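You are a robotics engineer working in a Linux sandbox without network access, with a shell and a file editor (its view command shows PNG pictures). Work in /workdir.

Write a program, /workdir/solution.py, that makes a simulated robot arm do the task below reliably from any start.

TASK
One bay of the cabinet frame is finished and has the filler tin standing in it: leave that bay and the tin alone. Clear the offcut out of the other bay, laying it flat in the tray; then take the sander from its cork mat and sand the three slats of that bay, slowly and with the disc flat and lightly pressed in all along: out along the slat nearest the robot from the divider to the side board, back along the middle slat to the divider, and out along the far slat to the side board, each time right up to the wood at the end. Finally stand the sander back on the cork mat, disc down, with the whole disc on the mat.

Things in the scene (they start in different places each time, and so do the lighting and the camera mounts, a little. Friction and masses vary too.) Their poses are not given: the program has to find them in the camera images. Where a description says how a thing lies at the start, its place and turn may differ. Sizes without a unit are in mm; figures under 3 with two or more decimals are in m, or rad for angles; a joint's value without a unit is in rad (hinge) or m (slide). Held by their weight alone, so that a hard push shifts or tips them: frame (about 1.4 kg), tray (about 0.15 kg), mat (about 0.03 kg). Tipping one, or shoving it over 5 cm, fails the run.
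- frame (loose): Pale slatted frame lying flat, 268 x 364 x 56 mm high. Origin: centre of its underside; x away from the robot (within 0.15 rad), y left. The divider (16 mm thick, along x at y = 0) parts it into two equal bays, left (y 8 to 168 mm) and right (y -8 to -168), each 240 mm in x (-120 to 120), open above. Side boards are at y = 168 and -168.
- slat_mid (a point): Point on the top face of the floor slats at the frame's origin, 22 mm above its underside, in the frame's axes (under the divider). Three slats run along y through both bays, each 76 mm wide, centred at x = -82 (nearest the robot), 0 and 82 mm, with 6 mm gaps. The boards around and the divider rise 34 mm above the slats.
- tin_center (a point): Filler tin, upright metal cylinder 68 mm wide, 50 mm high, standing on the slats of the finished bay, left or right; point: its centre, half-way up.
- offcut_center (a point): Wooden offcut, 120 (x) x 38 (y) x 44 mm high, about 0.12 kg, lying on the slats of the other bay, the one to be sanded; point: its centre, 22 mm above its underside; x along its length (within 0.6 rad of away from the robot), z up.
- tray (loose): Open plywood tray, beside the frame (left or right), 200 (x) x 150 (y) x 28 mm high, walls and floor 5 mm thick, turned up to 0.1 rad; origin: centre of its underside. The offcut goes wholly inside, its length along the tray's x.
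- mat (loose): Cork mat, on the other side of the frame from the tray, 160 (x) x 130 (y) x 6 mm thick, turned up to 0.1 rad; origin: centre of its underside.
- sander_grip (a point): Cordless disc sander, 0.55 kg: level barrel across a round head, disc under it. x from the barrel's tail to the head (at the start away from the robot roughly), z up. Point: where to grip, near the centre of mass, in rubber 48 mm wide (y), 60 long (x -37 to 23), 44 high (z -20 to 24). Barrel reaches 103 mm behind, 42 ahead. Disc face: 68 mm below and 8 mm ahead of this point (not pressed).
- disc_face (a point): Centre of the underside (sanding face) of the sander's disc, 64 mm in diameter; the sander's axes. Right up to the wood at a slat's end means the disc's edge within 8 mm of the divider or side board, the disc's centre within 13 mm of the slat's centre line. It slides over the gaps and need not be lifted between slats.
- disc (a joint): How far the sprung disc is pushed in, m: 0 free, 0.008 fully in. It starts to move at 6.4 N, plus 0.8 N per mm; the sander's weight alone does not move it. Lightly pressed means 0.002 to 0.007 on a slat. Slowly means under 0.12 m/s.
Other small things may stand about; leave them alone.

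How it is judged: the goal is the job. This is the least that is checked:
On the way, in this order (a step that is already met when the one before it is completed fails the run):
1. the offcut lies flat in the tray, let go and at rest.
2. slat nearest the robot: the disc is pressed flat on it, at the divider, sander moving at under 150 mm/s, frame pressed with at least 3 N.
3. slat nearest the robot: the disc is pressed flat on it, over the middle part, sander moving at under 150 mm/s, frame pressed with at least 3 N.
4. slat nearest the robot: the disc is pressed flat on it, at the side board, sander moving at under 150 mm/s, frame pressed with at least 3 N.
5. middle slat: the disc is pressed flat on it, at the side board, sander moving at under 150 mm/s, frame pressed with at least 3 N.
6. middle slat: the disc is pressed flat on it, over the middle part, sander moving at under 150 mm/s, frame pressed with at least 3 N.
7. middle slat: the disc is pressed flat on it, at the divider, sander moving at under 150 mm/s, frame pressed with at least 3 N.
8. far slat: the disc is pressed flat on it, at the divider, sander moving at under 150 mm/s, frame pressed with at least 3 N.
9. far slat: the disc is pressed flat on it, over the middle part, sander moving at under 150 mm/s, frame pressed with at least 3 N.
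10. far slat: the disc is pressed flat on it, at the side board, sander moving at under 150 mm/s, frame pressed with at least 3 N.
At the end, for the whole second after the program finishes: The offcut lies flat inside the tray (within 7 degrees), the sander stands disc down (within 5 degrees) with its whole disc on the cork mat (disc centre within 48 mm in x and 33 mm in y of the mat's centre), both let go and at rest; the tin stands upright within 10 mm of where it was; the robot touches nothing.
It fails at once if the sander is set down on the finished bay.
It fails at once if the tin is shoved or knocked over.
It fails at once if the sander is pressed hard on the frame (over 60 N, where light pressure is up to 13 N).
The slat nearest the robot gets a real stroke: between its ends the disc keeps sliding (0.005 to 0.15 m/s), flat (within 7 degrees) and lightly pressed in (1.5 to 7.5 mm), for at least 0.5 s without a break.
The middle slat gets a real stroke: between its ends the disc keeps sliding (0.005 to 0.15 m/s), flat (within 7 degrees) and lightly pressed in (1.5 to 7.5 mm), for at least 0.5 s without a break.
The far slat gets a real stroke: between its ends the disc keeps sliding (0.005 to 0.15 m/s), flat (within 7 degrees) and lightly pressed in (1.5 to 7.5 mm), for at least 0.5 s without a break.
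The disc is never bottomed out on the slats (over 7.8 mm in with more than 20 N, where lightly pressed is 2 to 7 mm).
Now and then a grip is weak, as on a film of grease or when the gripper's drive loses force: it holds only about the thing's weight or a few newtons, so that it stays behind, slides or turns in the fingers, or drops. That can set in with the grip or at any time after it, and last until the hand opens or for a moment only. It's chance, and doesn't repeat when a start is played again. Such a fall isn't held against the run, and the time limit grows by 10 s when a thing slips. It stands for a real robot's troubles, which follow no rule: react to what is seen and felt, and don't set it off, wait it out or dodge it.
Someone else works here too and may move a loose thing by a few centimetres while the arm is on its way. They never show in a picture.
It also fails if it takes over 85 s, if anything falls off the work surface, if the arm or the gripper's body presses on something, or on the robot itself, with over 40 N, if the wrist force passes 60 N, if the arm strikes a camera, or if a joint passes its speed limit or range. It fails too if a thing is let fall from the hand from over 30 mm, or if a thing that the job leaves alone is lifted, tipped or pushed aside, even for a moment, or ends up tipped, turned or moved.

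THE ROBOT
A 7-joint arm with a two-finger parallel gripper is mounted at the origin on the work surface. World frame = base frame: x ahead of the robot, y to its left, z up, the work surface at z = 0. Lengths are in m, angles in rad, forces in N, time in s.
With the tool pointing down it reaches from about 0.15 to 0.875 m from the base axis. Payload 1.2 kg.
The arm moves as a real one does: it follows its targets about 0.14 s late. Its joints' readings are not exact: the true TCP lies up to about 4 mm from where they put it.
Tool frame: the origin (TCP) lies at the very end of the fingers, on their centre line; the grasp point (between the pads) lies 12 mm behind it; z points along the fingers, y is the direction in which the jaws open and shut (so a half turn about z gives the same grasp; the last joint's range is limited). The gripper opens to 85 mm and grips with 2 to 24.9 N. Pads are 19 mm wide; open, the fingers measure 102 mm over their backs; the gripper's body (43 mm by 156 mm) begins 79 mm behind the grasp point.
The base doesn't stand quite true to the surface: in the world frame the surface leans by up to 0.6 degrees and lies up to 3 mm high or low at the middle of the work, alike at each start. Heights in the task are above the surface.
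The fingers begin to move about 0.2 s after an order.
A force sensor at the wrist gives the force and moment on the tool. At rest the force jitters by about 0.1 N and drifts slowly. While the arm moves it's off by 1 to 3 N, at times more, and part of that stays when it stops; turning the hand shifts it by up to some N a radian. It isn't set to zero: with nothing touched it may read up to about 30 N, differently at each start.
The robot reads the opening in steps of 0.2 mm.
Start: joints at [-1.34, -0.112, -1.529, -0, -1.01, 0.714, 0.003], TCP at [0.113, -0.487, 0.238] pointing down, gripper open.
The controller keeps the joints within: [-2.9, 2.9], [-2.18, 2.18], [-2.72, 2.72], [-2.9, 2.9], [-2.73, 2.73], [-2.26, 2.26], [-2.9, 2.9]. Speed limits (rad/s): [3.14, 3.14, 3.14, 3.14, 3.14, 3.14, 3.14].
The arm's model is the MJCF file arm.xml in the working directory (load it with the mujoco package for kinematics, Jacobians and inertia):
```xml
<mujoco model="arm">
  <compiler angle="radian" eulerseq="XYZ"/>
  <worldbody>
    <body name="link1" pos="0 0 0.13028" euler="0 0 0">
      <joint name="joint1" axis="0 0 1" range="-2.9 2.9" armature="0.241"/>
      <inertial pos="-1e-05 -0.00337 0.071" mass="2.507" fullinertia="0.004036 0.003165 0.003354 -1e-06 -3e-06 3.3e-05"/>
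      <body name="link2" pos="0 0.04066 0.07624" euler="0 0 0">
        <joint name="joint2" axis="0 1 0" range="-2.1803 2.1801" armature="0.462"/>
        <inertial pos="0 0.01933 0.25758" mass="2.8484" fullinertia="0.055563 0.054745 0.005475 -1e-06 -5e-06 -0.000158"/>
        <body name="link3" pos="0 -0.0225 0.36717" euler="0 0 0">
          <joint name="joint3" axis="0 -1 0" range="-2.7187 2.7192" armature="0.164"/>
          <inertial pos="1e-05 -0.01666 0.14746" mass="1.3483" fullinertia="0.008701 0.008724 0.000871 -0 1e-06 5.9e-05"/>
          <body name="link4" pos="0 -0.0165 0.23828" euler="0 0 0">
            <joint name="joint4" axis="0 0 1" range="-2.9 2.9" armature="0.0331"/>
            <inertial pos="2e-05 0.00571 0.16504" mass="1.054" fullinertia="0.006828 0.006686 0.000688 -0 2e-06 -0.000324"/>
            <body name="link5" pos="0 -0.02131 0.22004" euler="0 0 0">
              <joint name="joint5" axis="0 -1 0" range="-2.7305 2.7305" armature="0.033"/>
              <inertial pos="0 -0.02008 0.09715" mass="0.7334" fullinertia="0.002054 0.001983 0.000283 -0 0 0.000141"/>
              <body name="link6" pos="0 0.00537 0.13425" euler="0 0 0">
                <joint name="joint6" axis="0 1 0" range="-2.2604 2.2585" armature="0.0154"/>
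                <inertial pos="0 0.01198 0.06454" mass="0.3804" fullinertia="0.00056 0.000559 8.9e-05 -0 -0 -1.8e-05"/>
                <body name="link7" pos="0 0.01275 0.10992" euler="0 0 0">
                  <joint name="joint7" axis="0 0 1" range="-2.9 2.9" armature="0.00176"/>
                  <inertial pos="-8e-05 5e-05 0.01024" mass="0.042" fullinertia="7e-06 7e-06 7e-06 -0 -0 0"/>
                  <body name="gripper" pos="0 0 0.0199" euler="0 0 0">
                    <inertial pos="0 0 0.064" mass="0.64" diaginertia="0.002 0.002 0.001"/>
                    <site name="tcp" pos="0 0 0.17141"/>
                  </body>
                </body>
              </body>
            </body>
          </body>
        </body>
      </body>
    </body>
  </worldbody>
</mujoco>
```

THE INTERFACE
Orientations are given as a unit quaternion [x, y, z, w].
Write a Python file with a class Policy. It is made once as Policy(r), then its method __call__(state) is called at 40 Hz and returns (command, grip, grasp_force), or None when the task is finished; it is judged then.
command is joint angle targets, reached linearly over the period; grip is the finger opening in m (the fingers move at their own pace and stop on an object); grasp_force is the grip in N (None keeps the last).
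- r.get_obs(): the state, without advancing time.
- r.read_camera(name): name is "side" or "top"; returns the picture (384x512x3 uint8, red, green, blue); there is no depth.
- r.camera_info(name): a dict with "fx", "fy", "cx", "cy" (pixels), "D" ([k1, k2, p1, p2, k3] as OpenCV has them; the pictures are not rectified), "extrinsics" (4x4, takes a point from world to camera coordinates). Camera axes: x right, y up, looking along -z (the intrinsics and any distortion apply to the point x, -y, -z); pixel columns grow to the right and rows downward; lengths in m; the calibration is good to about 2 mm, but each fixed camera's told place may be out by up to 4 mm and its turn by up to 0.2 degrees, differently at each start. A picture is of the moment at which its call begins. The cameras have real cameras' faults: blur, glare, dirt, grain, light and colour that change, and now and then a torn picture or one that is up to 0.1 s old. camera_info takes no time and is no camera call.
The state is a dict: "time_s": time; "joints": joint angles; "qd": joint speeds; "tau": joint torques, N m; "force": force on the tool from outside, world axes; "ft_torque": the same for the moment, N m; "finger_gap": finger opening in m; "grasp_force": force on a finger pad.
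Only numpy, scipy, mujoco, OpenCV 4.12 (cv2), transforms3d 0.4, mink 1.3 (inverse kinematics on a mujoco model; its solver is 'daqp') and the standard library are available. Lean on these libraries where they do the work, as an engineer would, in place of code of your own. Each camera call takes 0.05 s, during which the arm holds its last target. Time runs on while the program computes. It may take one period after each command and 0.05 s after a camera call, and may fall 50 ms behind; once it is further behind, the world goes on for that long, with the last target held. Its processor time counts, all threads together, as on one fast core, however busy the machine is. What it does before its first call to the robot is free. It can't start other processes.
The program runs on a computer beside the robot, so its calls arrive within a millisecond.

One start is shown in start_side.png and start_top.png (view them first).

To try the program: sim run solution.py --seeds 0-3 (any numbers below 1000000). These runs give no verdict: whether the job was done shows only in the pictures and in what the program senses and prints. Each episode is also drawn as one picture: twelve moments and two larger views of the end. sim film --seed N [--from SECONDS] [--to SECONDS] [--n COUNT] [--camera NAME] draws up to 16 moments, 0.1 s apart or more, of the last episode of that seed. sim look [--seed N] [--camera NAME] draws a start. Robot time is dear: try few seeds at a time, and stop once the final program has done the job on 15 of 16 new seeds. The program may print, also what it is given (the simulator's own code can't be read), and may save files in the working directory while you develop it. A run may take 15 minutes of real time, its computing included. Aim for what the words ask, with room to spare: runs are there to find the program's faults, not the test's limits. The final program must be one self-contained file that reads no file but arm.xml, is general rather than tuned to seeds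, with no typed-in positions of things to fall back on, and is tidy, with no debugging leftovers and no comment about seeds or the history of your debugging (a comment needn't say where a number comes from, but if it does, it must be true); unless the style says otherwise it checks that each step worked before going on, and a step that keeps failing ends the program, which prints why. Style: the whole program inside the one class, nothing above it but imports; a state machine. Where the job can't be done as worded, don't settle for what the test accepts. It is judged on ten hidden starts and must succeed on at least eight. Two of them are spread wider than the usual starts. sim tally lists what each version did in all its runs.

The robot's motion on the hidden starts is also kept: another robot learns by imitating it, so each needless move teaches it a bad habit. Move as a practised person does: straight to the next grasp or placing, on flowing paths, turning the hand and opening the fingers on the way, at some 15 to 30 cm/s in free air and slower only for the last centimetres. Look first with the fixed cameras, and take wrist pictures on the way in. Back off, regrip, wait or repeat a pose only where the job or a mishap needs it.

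View /workdir/start_side.png

View /workdir/start_top.png

```bash
cd /workdir; ls -la; sim --help; sim run --help; sim look --help; sim film --help; nproc; python -V
```

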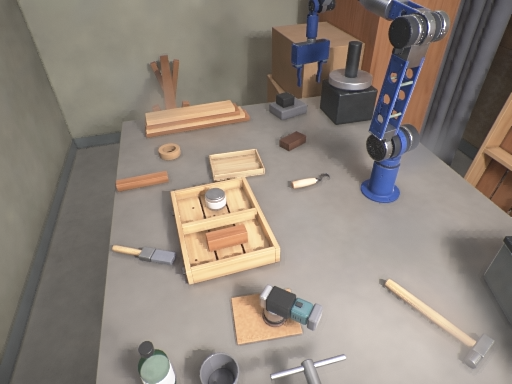

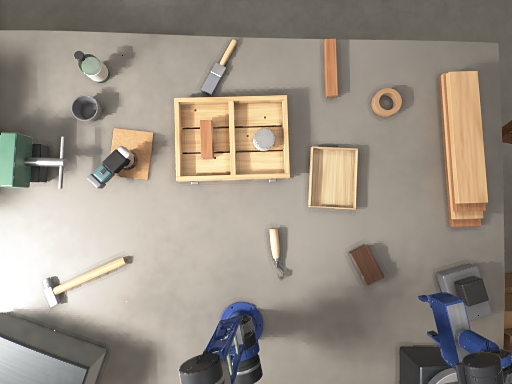

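```text
total 444
drwxr-xr-x  3 agent agent   4096 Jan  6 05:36 .
drwxr-xr-x 23 root  root    4096 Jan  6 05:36 ..
-rw-r--r--  1 agent agent   2393 Jan  1  1970 arm.xml
drwxr-xr-x  2 agent agent   4096 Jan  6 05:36 pics
-rw-r--r--  1 agent agent 237079 Jan  1  1970 start_side.png
-rw-r--r--  1 agent agent 199229 Jan  1  1970 start_top.png
usage: sim [-h] {run,look,film,tally} ...

positional arguments:
  {run,look,film,tally}

options:
  -h, --help            show this help message and exit
usage: sim run [-h] [--seeds SEEDS] [--film] program

positional arguments:
  program

options:
  -h, --help     show this help message and exit
  --seeds SEEDS
  --film
usage: sim look [-h] [--seed SEED] [--camera CAMERA]

options:
  -h, --help       show this help message and exit
  --seed SEED
  --camera CAMERA
usage: sim film [-h] [--seed SEED] [--from START] [--to STOP] [--n N]
                [--camera CAMERA]

options:
  -h, --help       show this help message and exit
  --seed SEED
  --from START
  --to STOP
  --n N
  --camera CAMERA
4
Python 3.13.15
```

```bash
cd /workdir; for s in 0 1 2; do sim look --seed $s; done; sim look --seed 3 --camera top; ls -la pics; sim tally
```

```text
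picture: /workdir/pics/look_1.png
picture: /workdir/pics/look_2.png
picture: /workdir/pics/look_3.png
picture: /workdir/pics/look_4.png
total 984
drwxr-xr-x 2 agent agent   4096 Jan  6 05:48 .
drwxr-xr-x 3 agent agent   4096 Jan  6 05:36 ..
-rw-r--r-- 1 agent agent 236016 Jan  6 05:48 look_1.png
-rw-r--r-- 1 agent agent 240818 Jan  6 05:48 look_2.png
-rw-r--r-- 1 agent agent 228345 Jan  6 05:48 look_3.png
-rw-r--r-- 1 agent agent 288893 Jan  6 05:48 look_4.png
no runs yet
```

View /workdir/pics/look_1.png

View /workdir/pics/look_4.png

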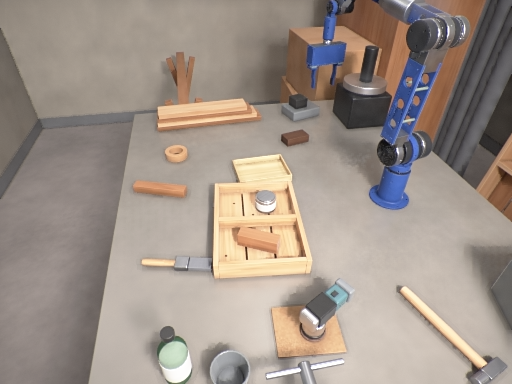

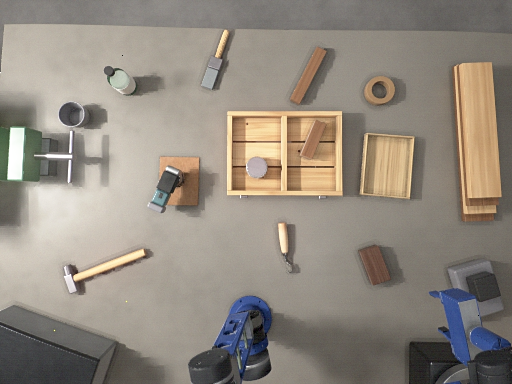

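```bash
cd /workdir; mkdir -p data; cat > cap.py <<'E'
import numpy as np, pickle, time, os
class Policy:
    def __init__(s,r):
        d={'info':{c:r.camera_info(c) for c in('top','side')},'obs':r.get_obs()}
        d['top']=[r.read_camera('top') for _ in range(3)]
        d['side']=[r.read_camera('side') for _ in range(3)]
        n='data/cap_%d.pkl'%(abs(hash(d['top'][0].tobytes()))%10**8)
        pickle.dump(d,open(n,'wb')); print('FILE',n)
    def __call__(s,st): return None
E
time sim run cap.py --seeds 0-15 | tee cap.log; ls data
```

```text
seed 0: ran (1.6 s)
  peaks (forces smoothed over 0.04 s; joint_speed as a share of its limit): {'wrist_N': 0.05, 'joint_speed': 0.0}
  printed:
    FILE data/cap_10612626.pkl
seed 1: ran (1.6 s)
  peaks (forces smoothed over 0.04 s; joint_speed as a share of its limit): {'wrist_N': 0.05, 'joint_speed': 0.0}
  printed:
    FILE data/cap_73447343.pkl
seed 2: ran (1.6 s)
  peaks (forces smoothed over 0.04 s; joint_speed as a share of its limit): {'wrist_N': 0.05, 'joint_speed': 0.0}
  printed:
    FILE data/cap_70551515.pkl
seed 3: ran (1.6 s)
  peaks (forces smoothed over 0.04 s; joint_speed as a share of its limit): {'wrist_N': 0.05, 'joint_speed': 0.0}
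  printed:
    FILE data/cap_94445645.pkl
seed 4: ran (1.6 s)
  peaks (forces smoothed over 0.04 s; joint_speed as a share of its limit): {'wrist_N': 0.05, 'joint_speed': 0.0}
  printed:
    FILE data/cap_29467817.pkl
seed 5: ran (1.6 s)
  peaks (forces smoothed over 0.04 s; joint_speed as a share of its limit): {'wrist_N': 0.05, 'joint_speed': 0.0}
  printed:
    FILE data/cap_6851286.pkl
seed 6: ran (1.6 s)
  peaks (forces smoothed over 0.04 s; joint_speed as a share of its limit): {'wrist_N': 0.05, 'joint_speed': 0.0}
  printed:
    FILE data/cap_41347279.pkl
seed 7: ran (1.6 s)
  peaks (forces smoothed over 0.04 s; joint_speed as a share of its limit): {'wrist_N': 0.05, 'joint_speed': 0.0}
  printed:
    FILE data/cap_24007854.pkl
seed 8: ran (1.6 s)
  peaks (forces smoothed over 0.04 s; joint_speed as a share of its limit): {'wrist_N': 0.05, 'joint_speed': 0.0}
  printed:
    FILE data/cap_97405741.pkl
seed 9: ran (1.6 s)
  peaks (forces smoothed over 0.04 s; joint_speed as a share of its limit): {'wrist_N': 0.05, 'joint_speed': 0.0}
  printed:
    FILE data/cap_42476976.pkl
seed 10: ran (1.6 s)
  peaks (forces smoothed over 0.04 s; joint_speed as a share of its limit): {'wrist_N': 0.05, 'joint_speed': 0.0}
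  printed:
    FILE data/cap_48180621.pkl
seed 11: ran (1.6 s)
  peaks (forces smoothed over 0.04 s; joint_speed as a share of its limit): {'wrist_N': 0.05, 'joint_speed': 0.0}
  printed:
    FILE data/cap_30430483.pkl
seed 12: ran (1.6 s)
  peaks (forces smoothed over 0.04 s; joint_speed as a share of its limit): {'wrist_N': 0.05, 'joint_speed': 0.0}
  printed:
    FILE data/cap_1247523.pkl
seed 13: ran (1.6 s)
  peaks (forces smoothed over 0.04 s; joint_speed as a share of its limit): {'wrist_N': 0.05, 'joint_speed': 0.0}
  printed:
    FILE data/cap_66309137.pkl
seed 14: ran (1.6 s)
  peaks (forces smoothed over 0.04 s; joint_speed as a share of its limit): {'wrist_N': 0.05, 'joint_speed': 0.0}
  printed:
    FILE data/cap_42726167.pkl
seed 15: ran (1.6 s)
  peaks (forces smoothed over 0.04 s; joint_speed as a share of its limit): {'wrist_N': 0.05, 'joint_speed': 0.0}
  printed:
    FILE data/cap_97611811.pkl
16 run
cap_10612626.pkl
cap_1247523.pkl
cap_24007854.pkl
cap_29467817.pkl
cap_30430483.pkl
cap_41347279.pkl
cap_42476976.pkl
cap_42726167.pkl
cap_48180621.pkl
cap_66309137.pkl
cap_6851286.pkl
cap_70551515.pkl
cap_73447343.pkl
cap_94445645.pkl
cap_97405741.pkl
cap_97611811.pkl

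real	0m27.113s
user	0m0.039s
sys	0m0.009s
```

```bash
cd /workdir; i=0; for f in $(grep FILE cap.log | awk '{print $2}'); do mv $f data/s$i.pkl; i=$((i+1)); done
cat > m.py <<'E'
import pickle,numpy as np,cv2
np.set_printoptions(precision=4,suppress=True)
D=[pickle.load(open(f'data/s{i}.pkl','rb')) for i in range(16)]
for d in D[:2]: print(d['info'],d['obs'])
for c in('top','side'):
  im=np.vstack([np.hstack([D[4*j+i][c][0][(0 if c=='top' else 84):(300 if c=='top' else 384)] for i in range(4)]) for j in range(4)])
  cv2.imwrite(f'pics/m_{c}.png',im[...,::-1])
E
python m.py
```

View /workdir/pics/m_top.png

View /workdir/pics/m_side.png

```text
{'top': {'fx': 379.12, 'fy': 379.12, 'cx': 252.14000000000001, 'cy': 172.94, 'D': array([ 0.16, -0.22,  0.  ,  0.  ,  0.  ]), 'extrinsics': array([[-0.0059, -1.    ,  0.0067, -0.0247],
       [ 0.997 , -0.0054,  0.0766, -0.4861],
       [-0.0765,  0.0072,  0.997 , -1.2055],
       [ 0.    ,  0.    ,  0.    ,  1.    ]])}, 'side': {'fx': 347.024, 'fy': 346.624, 'cx': 255.06, 'cy': 190.60399999999998, 'D': array([-0.0547,  0.0615,  0.0004,  0.0008, -0.0205]), 'extrinsics': array([[-0.9809,  0.1938,  0.0159,  0.4788],
       [-0.1072, -0.6072,  0.7873, -0.0232],
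       [ 0.1623,  0.7706,  0.6164, -1.2468],
       [ 0.    ,  0.    ,  0.    ,  1.    ]])}} {'time_s': 0.0, 'joints': array([-1.3429, -0.1079, -1.5294,  0.0001, -1.0157,  0.7111,  0.0033]), 'qd': array([-0.0014, -0.001 , -0.0003,  0.0002, -0.0036,  0.0044,  0.0001]), 'tau': array([  0.0091, -12.847 ,  18.01  ,  -0.5291,   1.2478,   0.0527,
         0.0283]), 'force': array([  6.4745,  12.4085, -20.7819]), 'ft_torque': array([ 0.4007, -0.4265, -0.1321]), 'grasp_force': 0.0, 'finger_gap': 0.084546}
{'top': {'fx': 379.12, 'fy': 379.12, 'cx': 252.14000000000001, 'cy': 172.94, 'D': array([ 0.16, -0.22,  0.  ,  0.  ,  0.  ]), 'extrinsics': array([[-0.0202, -0.9998,  0.0033, -0.0054],
       [ 0.9961, -0.0198,  0.086 , -0.4844],
       [-0.0859,  0.005 ,  0.9963, -1.2249],
       [ 0.    ,  0.    ,  0.    ,  1.    ]])}, 'side': {'fx': 347.024, 'fy': 346.624, 'cx': 255.06, 'cy': 190.60399999999998, 'D': array([-0.0547,  0.0615,  0.0004,  0.0008, -0.0205]), 'extrinsics': array([[-0.9746,  0.2233, -0.0177,  0.4721],
       [-0.1527, -0.6043,  0.782 ,  0.0067],
       [ 0.1639,  0.7648,  0.6231, -1.2681],
       [ 0.    ,  0.    ,  0.    ,  1.    ]])}} {'time_s': 0.0, 'joints': array([-1.3428, -0.1079, -1.5294,  0.    , -1.0157,  0.7112,  0.0032]), 'qd': array([-0.0012, -0.0004,  0.0025,  0.0015, -0.0034,  0.0032,  0.0005]), 'tau': array([  0.0132, -12.8163,  18.0247,  -0.4927,   1.2751,   0.0645,
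         0.0278]), 'force': array([  1.838 , -11.8547,  -5.3596]), 'ft_torque': array([-0.1433, -0.0137, -0.0386]), 'grasp_force': 0.0, 'finger_gap': 0.084546}
```

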